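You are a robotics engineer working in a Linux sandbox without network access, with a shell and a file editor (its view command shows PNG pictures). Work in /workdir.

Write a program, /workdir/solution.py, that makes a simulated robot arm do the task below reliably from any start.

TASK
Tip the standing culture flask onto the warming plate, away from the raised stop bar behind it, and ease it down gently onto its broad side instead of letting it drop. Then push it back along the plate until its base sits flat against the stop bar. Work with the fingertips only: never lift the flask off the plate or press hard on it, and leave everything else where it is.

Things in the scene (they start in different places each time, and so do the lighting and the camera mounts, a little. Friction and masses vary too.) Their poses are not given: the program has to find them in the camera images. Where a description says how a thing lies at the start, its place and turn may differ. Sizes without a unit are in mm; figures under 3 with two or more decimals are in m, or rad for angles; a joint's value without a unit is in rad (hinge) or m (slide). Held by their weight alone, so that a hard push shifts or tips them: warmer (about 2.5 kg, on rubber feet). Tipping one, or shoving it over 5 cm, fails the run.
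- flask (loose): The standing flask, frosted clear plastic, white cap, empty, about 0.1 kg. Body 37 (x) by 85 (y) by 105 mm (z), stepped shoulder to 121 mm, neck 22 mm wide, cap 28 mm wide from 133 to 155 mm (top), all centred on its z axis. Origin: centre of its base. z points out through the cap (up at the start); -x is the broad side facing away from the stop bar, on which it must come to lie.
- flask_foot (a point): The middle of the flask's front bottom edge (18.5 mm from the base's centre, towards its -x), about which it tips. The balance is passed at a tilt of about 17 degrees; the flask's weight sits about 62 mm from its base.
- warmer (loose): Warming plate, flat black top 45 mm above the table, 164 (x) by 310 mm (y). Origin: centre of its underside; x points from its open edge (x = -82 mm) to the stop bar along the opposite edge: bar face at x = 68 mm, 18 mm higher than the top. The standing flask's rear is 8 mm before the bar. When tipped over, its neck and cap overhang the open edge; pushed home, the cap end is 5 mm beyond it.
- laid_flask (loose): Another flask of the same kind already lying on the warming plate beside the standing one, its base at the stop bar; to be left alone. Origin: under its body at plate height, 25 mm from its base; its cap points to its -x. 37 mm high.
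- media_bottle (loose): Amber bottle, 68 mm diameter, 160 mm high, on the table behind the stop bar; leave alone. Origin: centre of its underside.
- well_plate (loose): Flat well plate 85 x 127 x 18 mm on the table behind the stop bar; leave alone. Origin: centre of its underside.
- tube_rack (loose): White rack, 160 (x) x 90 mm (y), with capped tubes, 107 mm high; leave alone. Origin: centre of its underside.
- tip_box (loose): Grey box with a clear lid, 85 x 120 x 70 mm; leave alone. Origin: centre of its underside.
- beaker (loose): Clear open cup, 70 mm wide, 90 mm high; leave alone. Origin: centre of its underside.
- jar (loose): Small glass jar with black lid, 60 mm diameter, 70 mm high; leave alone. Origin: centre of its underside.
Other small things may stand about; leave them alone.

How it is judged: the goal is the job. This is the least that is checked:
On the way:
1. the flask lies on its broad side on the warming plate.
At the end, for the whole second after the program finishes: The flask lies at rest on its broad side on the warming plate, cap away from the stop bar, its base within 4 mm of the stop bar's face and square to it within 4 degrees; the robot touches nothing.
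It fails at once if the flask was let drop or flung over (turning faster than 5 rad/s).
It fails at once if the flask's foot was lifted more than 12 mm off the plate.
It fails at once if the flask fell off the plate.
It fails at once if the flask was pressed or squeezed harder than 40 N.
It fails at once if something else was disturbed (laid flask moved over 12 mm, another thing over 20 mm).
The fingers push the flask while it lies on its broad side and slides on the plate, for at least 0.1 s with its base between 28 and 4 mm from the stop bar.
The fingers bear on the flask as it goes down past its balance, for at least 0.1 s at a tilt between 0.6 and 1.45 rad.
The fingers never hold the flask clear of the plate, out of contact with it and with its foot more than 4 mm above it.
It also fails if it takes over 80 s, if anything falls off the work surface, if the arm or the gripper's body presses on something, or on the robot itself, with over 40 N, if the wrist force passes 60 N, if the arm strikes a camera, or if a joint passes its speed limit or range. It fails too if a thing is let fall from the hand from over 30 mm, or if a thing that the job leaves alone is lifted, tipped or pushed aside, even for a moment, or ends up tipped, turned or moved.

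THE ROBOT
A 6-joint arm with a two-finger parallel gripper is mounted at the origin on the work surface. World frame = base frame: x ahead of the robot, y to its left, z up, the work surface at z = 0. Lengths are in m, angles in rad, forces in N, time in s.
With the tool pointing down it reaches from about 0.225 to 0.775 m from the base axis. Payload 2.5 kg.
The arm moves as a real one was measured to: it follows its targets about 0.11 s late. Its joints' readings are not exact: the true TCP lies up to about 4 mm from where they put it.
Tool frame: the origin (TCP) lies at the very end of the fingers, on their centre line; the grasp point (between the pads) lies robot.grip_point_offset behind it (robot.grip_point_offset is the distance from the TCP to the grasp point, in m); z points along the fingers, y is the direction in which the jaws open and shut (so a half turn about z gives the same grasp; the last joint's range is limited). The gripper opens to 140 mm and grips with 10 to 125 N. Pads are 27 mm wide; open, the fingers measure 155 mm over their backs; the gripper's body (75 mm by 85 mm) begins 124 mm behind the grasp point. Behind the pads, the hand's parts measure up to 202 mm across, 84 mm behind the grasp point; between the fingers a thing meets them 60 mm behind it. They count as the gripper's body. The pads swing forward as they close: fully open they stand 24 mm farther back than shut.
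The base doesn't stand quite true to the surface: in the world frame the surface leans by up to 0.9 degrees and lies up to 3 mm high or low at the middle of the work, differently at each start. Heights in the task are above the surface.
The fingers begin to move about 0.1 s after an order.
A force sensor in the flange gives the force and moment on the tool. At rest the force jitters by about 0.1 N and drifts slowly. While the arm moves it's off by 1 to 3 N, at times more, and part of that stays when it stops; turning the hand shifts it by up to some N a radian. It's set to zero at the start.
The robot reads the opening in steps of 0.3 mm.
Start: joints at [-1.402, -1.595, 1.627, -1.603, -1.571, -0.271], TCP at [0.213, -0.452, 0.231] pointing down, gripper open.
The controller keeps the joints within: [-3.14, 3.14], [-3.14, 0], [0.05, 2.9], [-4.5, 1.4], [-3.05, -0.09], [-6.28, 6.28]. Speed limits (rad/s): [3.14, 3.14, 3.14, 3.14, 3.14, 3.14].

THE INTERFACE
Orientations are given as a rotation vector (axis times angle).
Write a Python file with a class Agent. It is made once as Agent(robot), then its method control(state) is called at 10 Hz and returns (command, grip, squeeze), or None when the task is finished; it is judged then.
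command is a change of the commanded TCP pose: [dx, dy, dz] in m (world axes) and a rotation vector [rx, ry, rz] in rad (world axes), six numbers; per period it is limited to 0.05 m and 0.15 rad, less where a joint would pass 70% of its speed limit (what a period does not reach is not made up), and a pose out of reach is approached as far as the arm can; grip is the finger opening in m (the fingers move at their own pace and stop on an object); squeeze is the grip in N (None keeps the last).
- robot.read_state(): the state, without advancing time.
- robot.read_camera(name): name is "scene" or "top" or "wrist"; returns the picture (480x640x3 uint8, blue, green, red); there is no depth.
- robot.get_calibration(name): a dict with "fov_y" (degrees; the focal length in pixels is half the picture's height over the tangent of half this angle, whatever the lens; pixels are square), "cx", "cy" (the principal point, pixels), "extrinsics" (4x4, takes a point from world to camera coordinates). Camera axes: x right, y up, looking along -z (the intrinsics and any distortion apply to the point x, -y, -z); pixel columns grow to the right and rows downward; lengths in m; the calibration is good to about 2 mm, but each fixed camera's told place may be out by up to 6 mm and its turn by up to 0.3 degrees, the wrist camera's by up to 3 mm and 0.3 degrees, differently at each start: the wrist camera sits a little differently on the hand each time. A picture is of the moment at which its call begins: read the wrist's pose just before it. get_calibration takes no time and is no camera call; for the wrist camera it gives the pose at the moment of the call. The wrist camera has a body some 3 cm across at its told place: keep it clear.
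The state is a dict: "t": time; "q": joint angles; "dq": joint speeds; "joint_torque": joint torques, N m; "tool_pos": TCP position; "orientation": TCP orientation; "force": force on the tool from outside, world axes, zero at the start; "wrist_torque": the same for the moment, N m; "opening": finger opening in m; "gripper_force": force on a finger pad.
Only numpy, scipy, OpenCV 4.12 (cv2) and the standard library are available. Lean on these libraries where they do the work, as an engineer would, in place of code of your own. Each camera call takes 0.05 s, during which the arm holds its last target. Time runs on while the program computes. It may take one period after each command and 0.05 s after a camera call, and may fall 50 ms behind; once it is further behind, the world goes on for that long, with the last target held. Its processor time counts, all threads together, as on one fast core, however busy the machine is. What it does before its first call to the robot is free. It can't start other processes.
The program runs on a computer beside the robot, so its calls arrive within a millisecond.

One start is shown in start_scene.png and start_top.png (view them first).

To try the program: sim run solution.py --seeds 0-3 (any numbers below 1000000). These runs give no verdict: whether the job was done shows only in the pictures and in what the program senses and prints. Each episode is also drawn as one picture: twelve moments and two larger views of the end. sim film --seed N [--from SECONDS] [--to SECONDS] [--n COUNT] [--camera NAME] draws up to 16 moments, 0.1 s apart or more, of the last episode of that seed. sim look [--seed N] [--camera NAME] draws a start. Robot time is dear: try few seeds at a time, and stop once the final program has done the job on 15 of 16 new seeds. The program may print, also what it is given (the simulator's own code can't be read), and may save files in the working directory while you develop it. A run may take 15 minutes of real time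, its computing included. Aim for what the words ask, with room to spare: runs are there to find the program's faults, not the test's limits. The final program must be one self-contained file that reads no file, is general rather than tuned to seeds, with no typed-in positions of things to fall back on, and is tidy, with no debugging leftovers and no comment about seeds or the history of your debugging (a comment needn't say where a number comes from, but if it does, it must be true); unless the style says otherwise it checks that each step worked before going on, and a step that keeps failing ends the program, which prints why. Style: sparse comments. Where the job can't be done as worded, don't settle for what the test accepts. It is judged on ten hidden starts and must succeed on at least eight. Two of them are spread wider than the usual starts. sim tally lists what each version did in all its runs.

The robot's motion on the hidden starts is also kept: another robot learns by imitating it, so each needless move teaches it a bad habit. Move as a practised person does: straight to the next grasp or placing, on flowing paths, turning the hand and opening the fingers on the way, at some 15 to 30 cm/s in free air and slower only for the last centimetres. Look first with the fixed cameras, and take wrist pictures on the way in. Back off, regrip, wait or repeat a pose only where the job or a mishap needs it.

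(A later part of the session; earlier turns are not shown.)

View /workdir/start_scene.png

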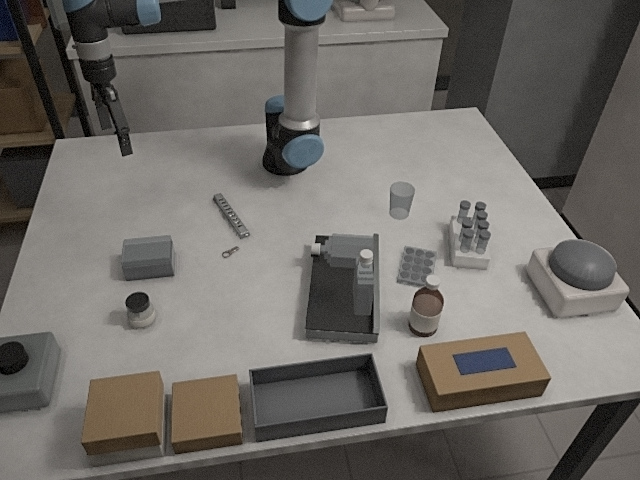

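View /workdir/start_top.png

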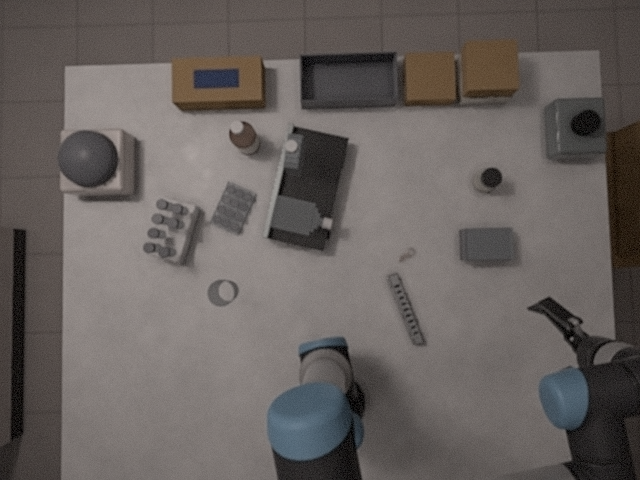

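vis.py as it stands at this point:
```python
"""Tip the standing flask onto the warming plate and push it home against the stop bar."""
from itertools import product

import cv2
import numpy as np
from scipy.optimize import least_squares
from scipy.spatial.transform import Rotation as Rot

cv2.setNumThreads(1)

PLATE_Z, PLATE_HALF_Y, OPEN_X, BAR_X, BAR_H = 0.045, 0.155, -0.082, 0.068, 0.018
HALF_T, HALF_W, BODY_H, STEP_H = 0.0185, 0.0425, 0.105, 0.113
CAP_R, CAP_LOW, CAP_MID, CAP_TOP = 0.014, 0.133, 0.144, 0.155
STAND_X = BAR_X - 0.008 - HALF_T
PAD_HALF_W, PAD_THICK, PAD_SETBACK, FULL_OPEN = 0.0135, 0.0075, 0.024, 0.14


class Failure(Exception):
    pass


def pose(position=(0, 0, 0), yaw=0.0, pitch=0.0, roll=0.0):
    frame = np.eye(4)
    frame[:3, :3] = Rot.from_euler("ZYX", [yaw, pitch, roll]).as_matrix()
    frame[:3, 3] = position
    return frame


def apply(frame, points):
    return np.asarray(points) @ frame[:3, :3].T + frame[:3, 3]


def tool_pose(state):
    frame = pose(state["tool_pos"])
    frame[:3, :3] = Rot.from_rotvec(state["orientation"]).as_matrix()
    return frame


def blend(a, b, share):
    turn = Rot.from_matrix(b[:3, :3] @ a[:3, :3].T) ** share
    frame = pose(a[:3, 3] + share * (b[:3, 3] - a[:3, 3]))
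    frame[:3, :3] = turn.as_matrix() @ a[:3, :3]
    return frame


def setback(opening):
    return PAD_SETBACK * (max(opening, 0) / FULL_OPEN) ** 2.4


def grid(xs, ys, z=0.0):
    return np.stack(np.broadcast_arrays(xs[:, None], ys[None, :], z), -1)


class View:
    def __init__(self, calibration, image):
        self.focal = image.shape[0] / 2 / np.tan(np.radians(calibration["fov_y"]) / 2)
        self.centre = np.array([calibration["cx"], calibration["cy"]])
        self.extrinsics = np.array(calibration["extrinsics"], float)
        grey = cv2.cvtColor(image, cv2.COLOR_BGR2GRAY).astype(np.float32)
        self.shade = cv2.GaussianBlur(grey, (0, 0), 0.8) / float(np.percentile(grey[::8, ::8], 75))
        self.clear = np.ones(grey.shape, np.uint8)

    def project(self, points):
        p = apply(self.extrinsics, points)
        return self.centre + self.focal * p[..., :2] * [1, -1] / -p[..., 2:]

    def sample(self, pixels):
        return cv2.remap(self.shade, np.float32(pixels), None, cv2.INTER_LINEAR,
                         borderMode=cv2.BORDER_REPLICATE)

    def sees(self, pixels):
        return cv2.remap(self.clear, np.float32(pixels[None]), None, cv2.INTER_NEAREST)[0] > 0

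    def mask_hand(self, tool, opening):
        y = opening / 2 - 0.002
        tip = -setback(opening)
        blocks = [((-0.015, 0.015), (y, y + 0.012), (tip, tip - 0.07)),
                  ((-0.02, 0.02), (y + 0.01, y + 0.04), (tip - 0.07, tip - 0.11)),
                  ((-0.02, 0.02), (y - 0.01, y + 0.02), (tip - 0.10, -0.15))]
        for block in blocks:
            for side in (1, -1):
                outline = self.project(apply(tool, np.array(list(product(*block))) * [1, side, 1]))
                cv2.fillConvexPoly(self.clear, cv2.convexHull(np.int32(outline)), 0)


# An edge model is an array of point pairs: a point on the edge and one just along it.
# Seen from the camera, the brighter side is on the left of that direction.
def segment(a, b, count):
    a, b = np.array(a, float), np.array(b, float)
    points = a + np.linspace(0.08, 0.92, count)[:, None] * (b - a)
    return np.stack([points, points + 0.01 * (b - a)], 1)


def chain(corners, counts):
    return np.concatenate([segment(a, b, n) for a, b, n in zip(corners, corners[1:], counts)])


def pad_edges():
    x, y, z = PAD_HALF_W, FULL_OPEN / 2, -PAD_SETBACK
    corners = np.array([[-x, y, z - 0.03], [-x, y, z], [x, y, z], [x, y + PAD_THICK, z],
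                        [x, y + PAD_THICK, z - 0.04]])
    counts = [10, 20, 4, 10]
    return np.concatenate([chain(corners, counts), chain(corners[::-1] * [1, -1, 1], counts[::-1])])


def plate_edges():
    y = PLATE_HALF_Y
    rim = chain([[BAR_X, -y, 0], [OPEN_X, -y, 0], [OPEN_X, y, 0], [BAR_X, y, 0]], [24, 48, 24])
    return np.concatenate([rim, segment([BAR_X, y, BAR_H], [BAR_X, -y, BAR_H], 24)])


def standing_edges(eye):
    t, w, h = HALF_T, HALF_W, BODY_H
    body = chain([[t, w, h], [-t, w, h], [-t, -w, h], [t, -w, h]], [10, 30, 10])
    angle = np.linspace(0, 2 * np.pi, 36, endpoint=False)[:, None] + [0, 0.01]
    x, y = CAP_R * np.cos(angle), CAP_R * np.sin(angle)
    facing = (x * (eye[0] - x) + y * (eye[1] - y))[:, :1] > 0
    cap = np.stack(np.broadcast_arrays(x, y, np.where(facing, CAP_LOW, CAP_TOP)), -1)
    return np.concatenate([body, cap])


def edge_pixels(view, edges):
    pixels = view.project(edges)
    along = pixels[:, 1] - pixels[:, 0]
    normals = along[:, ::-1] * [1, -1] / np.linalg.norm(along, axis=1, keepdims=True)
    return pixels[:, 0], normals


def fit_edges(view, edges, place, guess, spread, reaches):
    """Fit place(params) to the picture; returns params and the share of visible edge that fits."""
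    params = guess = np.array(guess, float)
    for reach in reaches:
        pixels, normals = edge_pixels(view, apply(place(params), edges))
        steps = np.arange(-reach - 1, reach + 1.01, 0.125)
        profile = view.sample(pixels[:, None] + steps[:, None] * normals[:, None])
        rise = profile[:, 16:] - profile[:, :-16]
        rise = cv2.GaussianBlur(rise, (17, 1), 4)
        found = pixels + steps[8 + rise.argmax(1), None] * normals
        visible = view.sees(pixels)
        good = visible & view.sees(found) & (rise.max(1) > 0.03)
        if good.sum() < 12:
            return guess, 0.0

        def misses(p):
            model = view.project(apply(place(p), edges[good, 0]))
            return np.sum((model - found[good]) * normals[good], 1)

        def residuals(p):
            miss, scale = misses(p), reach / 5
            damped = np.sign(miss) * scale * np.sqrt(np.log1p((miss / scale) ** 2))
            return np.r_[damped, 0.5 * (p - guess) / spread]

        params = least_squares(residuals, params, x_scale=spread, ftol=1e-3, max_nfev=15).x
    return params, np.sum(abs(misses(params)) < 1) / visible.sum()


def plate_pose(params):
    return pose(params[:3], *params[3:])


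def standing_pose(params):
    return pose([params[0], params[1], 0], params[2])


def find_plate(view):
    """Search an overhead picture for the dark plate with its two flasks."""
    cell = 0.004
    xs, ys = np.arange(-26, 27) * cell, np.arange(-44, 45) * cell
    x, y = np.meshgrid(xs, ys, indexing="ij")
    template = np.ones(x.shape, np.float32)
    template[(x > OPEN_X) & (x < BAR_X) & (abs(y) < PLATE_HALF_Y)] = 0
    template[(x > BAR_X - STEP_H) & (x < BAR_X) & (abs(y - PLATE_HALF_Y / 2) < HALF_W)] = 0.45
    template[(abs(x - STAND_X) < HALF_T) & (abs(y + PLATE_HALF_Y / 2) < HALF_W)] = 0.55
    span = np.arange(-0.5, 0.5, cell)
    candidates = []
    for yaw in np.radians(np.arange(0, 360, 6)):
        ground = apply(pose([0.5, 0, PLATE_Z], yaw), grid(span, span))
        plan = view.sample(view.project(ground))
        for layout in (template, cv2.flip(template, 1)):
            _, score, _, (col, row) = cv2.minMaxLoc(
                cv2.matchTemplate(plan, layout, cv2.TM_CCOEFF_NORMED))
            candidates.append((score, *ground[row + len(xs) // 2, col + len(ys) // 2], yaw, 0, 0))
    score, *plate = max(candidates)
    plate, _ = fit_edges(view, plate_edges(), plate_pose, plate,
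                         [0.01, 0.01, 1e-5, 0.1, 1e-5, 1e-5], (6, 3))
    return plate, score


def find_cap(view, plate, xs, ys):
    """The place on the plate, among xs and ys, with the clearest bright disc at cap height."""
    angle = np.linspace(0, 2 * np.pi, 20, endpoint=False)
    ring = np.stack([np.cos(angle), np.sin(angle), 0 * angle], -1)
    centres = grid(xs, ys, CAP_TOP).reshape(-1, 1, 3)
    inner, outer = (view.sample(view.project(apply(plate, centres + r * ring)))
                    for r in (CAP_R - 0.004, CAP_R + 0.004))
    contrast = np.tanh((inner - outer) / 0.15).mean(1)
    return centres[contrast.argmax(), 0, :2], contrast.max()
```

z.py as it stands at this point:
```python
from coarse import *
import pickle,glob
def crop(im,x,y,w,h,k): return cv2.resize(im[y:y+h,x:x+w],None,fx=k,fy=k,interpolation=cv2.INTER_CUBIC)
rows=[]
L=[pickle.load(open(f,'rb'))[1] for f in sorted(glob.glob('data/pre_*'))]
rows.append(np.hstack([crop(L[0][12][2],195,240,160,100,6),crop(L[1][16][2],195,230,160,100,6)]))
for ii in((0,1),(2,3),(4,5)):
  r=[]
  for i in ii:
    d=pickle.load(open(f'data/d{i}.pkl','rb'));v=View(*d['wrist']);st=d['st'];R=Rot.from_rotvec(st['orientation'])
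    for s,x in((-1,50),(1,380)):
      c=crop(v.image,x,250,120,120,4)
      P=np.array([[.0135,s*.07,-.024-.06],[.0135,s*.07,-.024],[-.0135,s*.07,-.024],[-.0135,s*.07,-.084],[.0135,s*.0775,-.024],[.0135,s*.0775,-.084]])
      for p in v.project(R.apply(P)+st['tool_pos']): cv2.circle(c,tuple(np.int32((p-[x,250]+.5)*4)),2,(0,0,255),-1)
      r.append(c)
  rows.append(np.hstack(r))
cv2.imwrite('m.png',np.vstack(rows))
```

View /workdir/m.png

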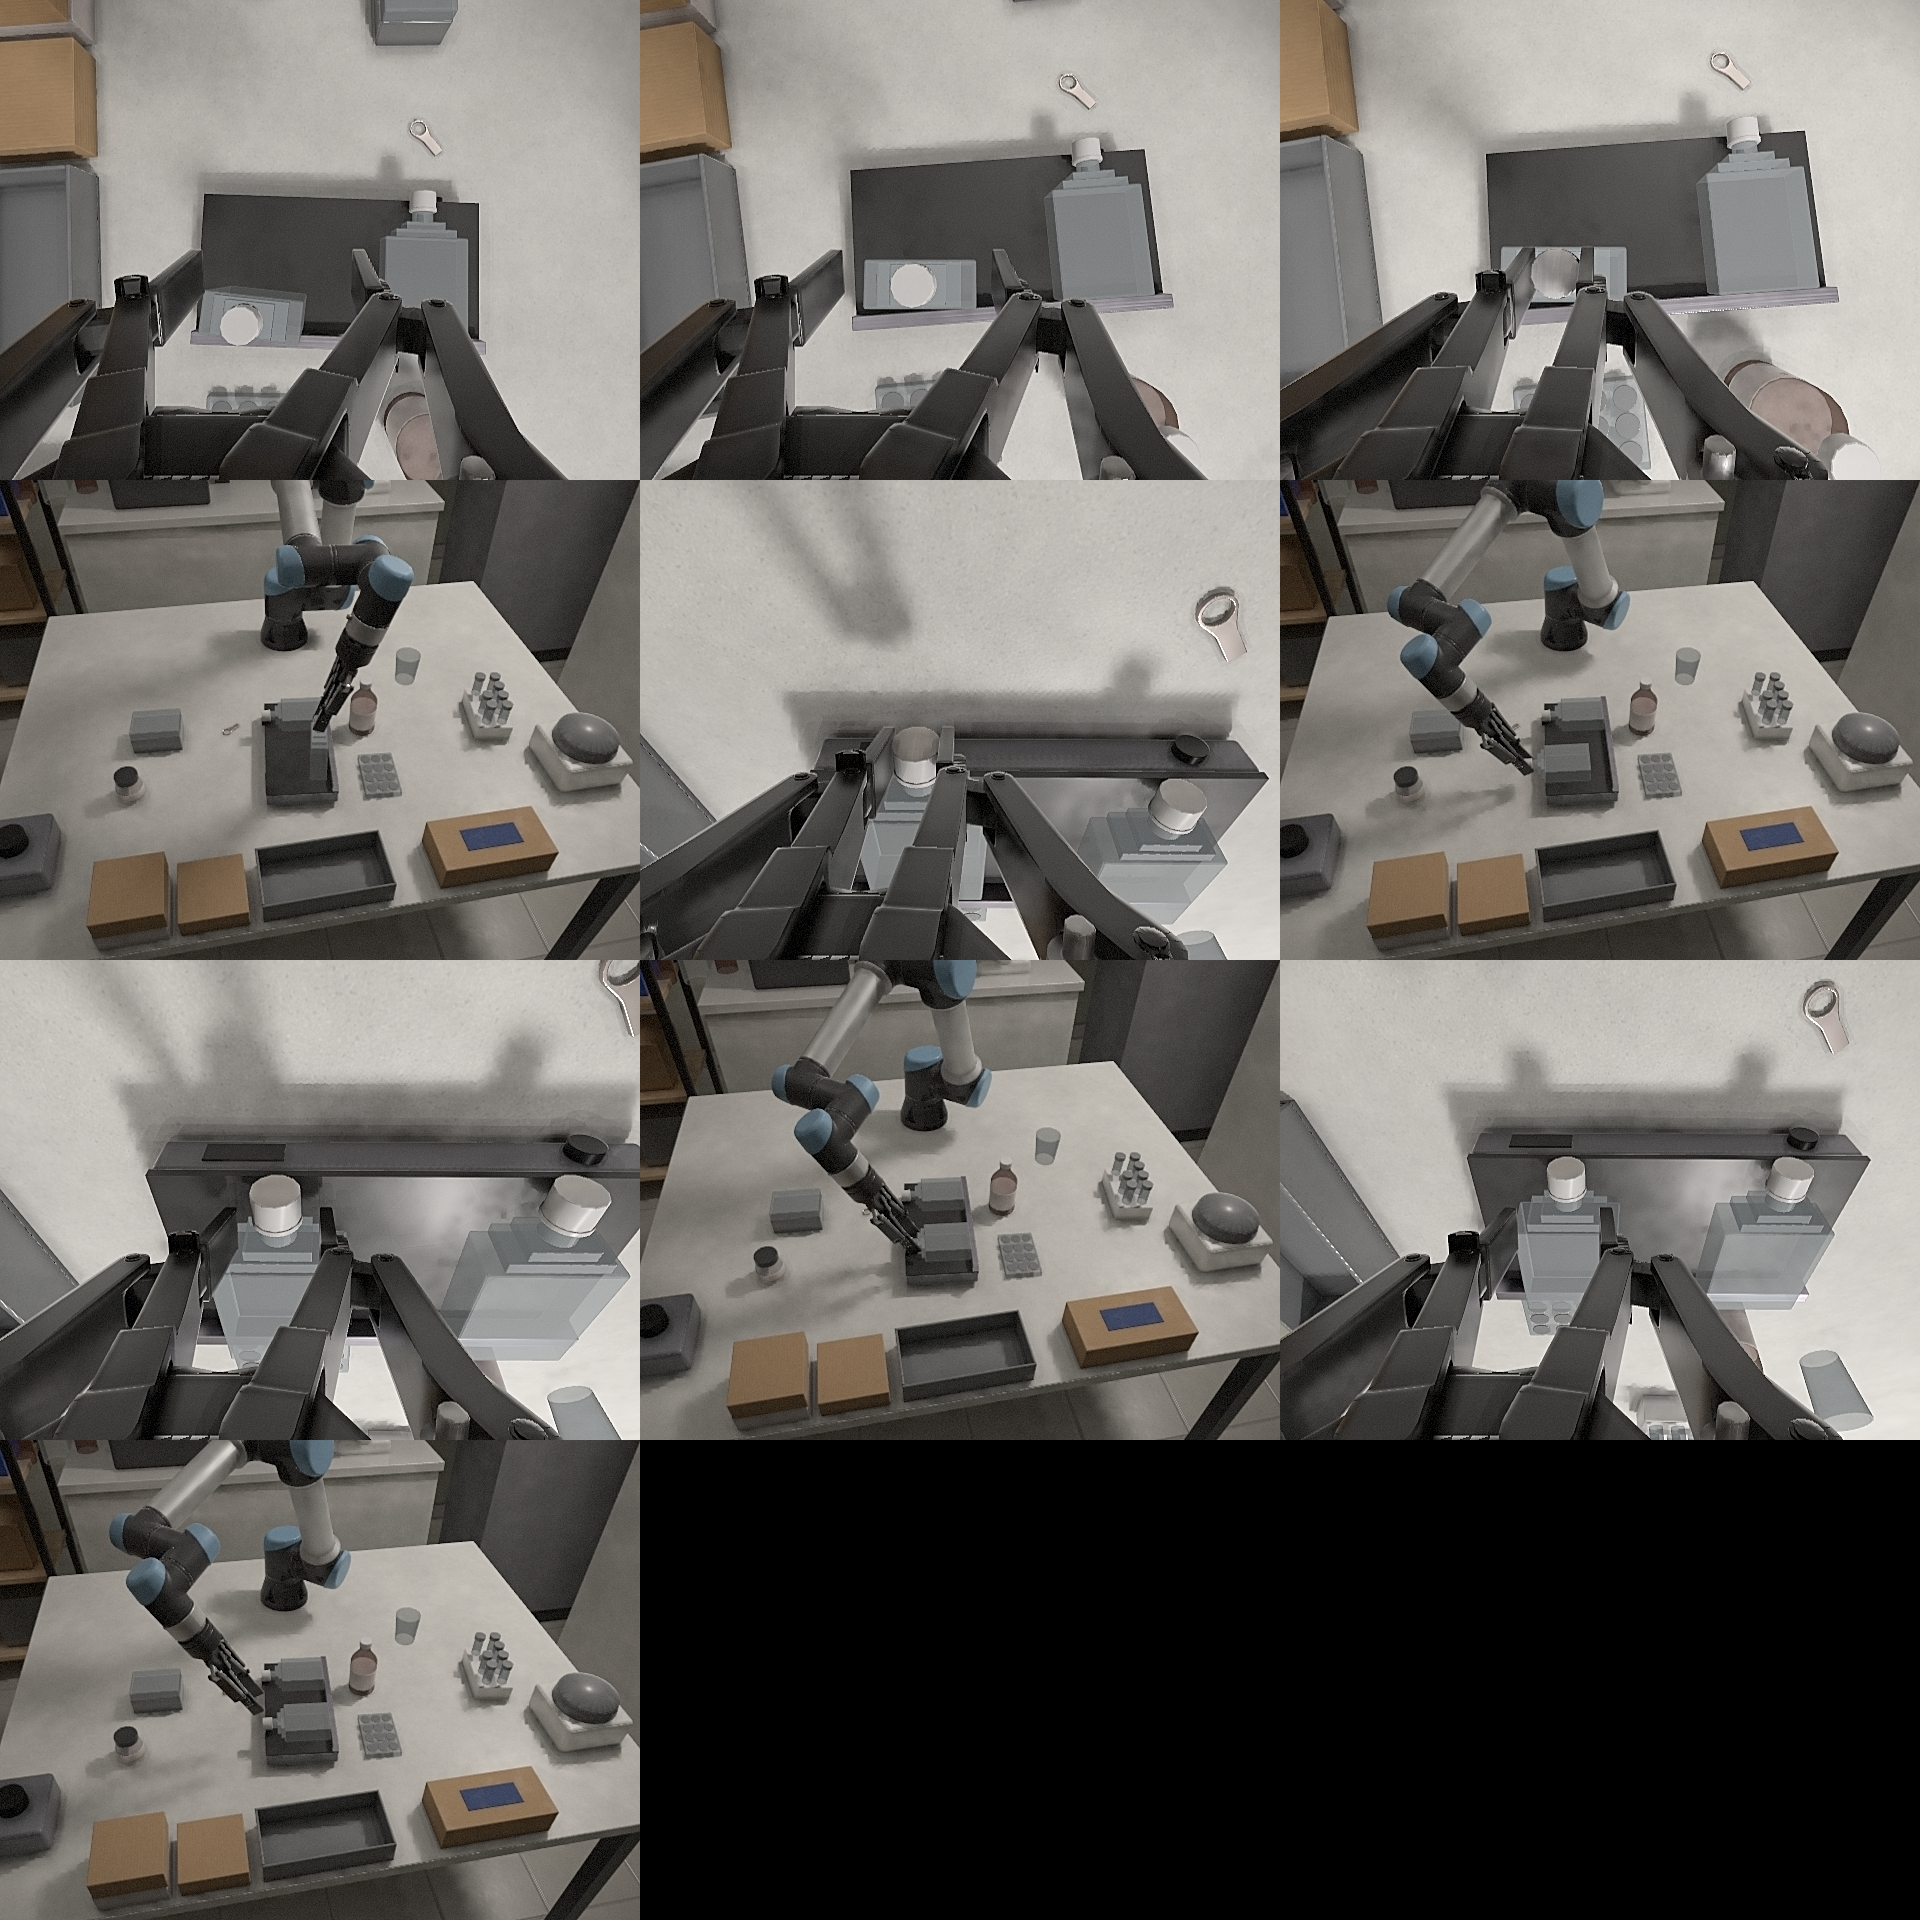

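```bash
cd /workdir; cat > ov.py <<'E'
from vis import *
import pickle,sys
d=pickle.load(open(f'data/r{sys.argv[1]}.pkl','rb'));P=plate_pose(d['plate']);y=apply(np.linalg.inv(P),d['log'][-1][2][:3,3])[1]
A=[];B=[]
for n,st,c,im,ph in d['pics']:
  if ph not in('push_home','end'):continue
  v=View(c,im);T=tool_pose(st)
  if n=='wrist':v.extrinsics=v.extrinsics@pose(T[:3,:3]@d['me'])
  bx=d['flask'][0]-HALF_T if ph=='push_home' else BAR_X
  a=np.linspace(0,6.28,30)
  pts=np.r_[plate_edges()[:,0],np.c_[0*a+bx-CAP_TOP,y+CAP_R*np.cos(a),HALF_T+CAP_R*np.sin(a)],[[bx-i,y+j,k] for i in(0,BODY_H) for j in(-HALF_W,0,HALF_W) for k in(0,2*HALF_T)]]
  px=v.project(apply(P,pts))
  if n=='scene': o=np.int32(v.project(apply(P,[-.03,y,0])))-[60,45];k=8;w,h=120,80
  else:o=np.array([140,170]);k=3;w,h=320,290
  im=cv2.resize(im[o[1]:o[1]+h,o[0]:o[0]+w],None,fx=k,fy=k,interpolation=cv2.INTER_CUBIC)
  if n=='wrist':
    for p in px:cv2.circle(im,tuple(np.int32((p-o+.5)*k)),2,(0,0,255),-1)
  else: im=cv2.convertScaleAbs(im,alpha=1.8)
  (A if n=='scene' else B).append(im)
cv2.imwrite('m.png',np.vstack([np.hstack(A),np.hstack(B)]))
E
python3 ov.py 24339; sim film --seed 5 --from 4.2 --to 9.6 --n 16
```

View /workdir/m.png

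View /workdir/pics/film_11_5.png

```text
picture: /workdir/pics/part_0_5.png
```

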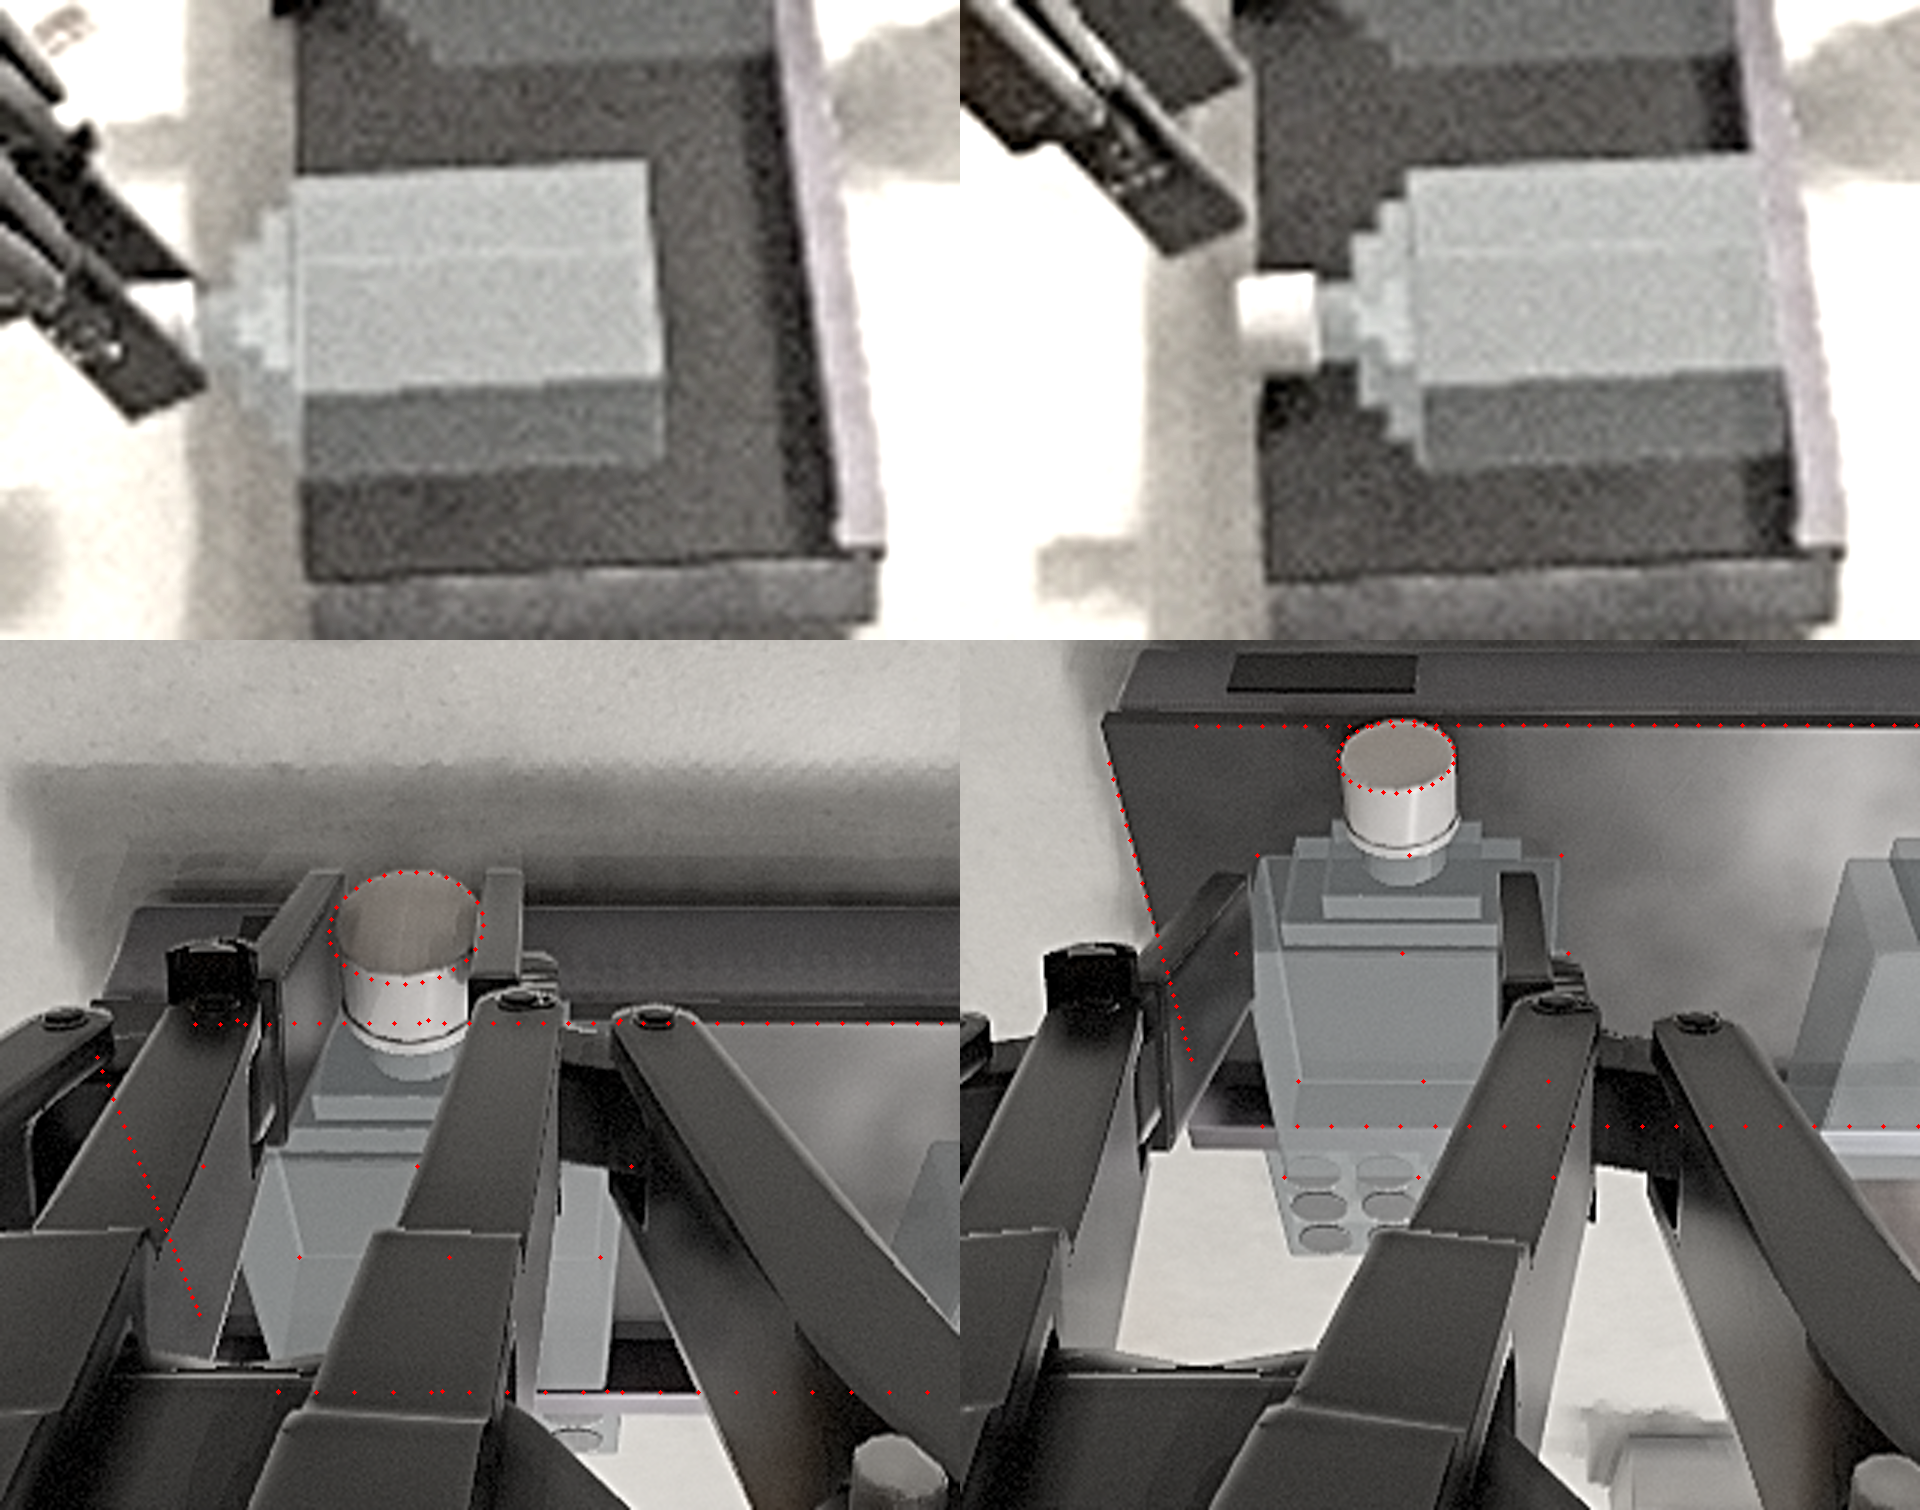

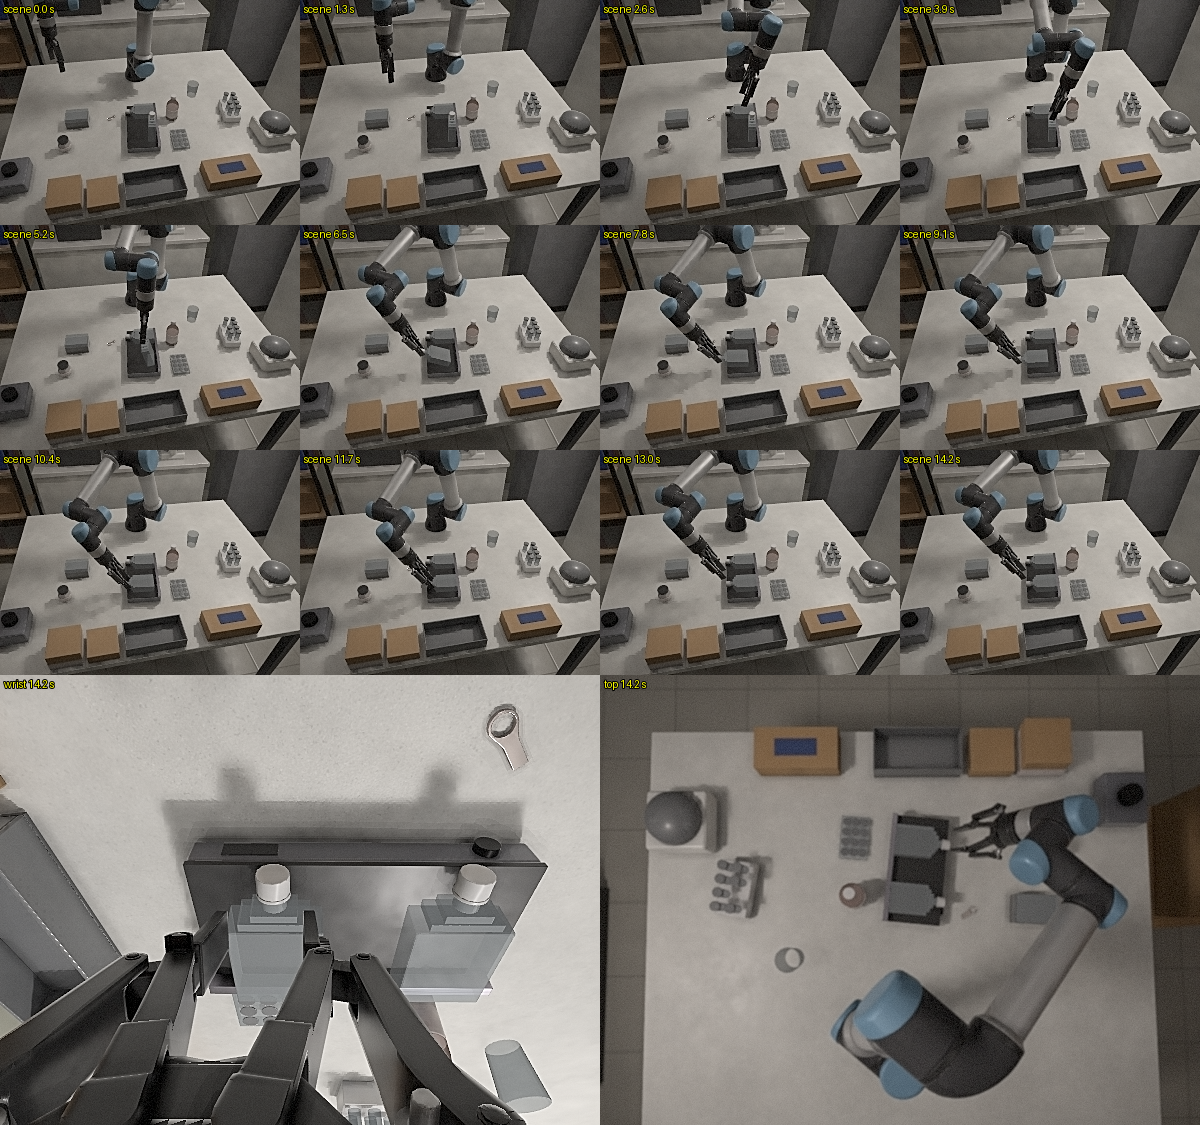

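```bash
cd /workdir; python3 - <<'E'
s=open('vis.py').read()
a=s.index("    span = np.arange(-0.5, 0.5, cell)");b=s.index("def find_cap")
s=s[:a]+'''
    def matches(centre, radius, yaws):
        span = np.arange(-radius, radius, cell)
        for yaw in yaws:
            ground = apply(pose(centre, yaw), grid(span, span))
            plan = np.sqrt(view.sample(view.project(ground)))
            for layout in (template, cv2.flip(template, 1)):
                _, score, _, (col, row) = cv2.minMaxLoc(
                    cv2.matchTemplate(plan, layout, cv2.TM_CCOEFF_NORMED))
                yield score, *ground[row + len(xs) // 2, col + len(ys) // 2], yaw

    _, *centre, yaw = max(matches([0.5, 0, PLATE_Z], 0.5, np.radians(np.arange(0, 360, 8))))
    score, *plate = max(matches(centre, 0.2, yaw + np.radians(np.arange(-6, 7))))
    return np.r_[plate, 0, 0], score


'''+s[b:]
open('vis.py','w').write(s)
E
mkdir -p tops; for s in $(seq 100 139); do f=$(sim look --seed $s --camera top | awk '{print $2}'); cp $f tops/$s.png; done
cat > t2.py <<'E'
from vis import *
import pickle,glob
np.set_printoptions(precision=1,suppress=True,linewidth=200)
D=[pickle.load(open(f'data/d{i}.pkl','rb'))['top'] for i in range(8)]
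D+=[(D[7][0],cv2.imread(f)) for f in sorted(glob.glob('tops/*'))]
ims=[]
for i,(c,im) in enumerate(D):
  v=View(c,im);pl,s=find_plate(v);P=plate_pose(pl);cap,cs=find_cap(v,P,STAND_X+np.linspace(-.016,.016,17),np.linspace(-.13,.13,131))
  print(i if i<8 else i+92,pl[:2]*1e3,np.degrees(pl[3]).round(),round(s,2),cap*1e3,round(float(cs),2))
  o=np.int32(v.project(pl[:3]))-80;im=cv2.resize(im[o[1]:o[1]+160,o[0]:o[0]+160],None,fx=1.5,fy=1.5)
  for p in v.project(apply(P,np.r_[plate_edges()[::4,0],[[*cap,CAP_TOP]]])):cv2.circle(im,tuple(np.int32((p-o+.5)*1.5)),1,(0,0,255),-1)
  ims.append(im)
cv2.imwrite('m.png',np.vstack([np.hstack(ims[i:i+8]) for i in range(0,48,8)]))
E
python3 t2.py
```

View /workdir/m.png

```text
0 [533.    2.6] 76.0 0.79 [39.5 84. ] 0.97
1 [607.8 179.4] 103.0 0.8 [41.5 68. ] 0.96
2 [588.7  65.6] 78.0 0.82 [37.5 82. ] 0.98
3 [583.1  12.8] 92.0 0.76 [41.5 70. ] 0.98
4 [551.5 -53.6] 78.0 0.81 [37.5 76. ] 0.83
5 [517.6 -39.7] 83.0 0.81 [ 39.5 -74. ] 0.97
6 [462.7  77.3] 86.0 0.82 [ 43.5 -72. ] 0.91
7 [571.3 174.3] 82.0 0.75 [37.5 74. ] 0.8
100 [581.1 160.4] 78.0 0.79 [ 39.5 -62. ] 0.82
101 [ 514.8 -103. ] 94.0 0.75 [39.5 80. ] 0.92
102 [580.9  25.2] 88.0 0.8 [31.5 70. ] 0.99
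103 [510.6 -92.2] 102.0 0.76 [ 41.5 -70. ] 0.9
104 [562.8  33.6] 81.0 0.84 [ 33.5 -66. ] 0.97
105 [593.8  56.8] 91.0 0.75 [37.5 72. ] 0.92
106 [859.9 -43. ] 183.0 0.76 [ 35.5 -98. ] 0.37
Traceback (most recent call last):
  File "/workdir/t2.py", line 10, in <module>
    o=np.int32(v.project(pl[:3]))-80;im=cv2.resize(im[o[1]:o[1]+160,o[0]:o[0]+160],None,fx=1.5,fy=1.5)
                                        ~~~~~~~~~~^^^^^^^^^^^^^^^^^^^^^^^^^^^^^^^^^^^^^^^^^^^^^^^^^^^^
cv2.error: OpenCV(4.12.0) /io/opencv/modules/imgproc/src/resize.cpp:4208: error: (-215:Assertion failed) !ssize.empty() in function 'resize'
```

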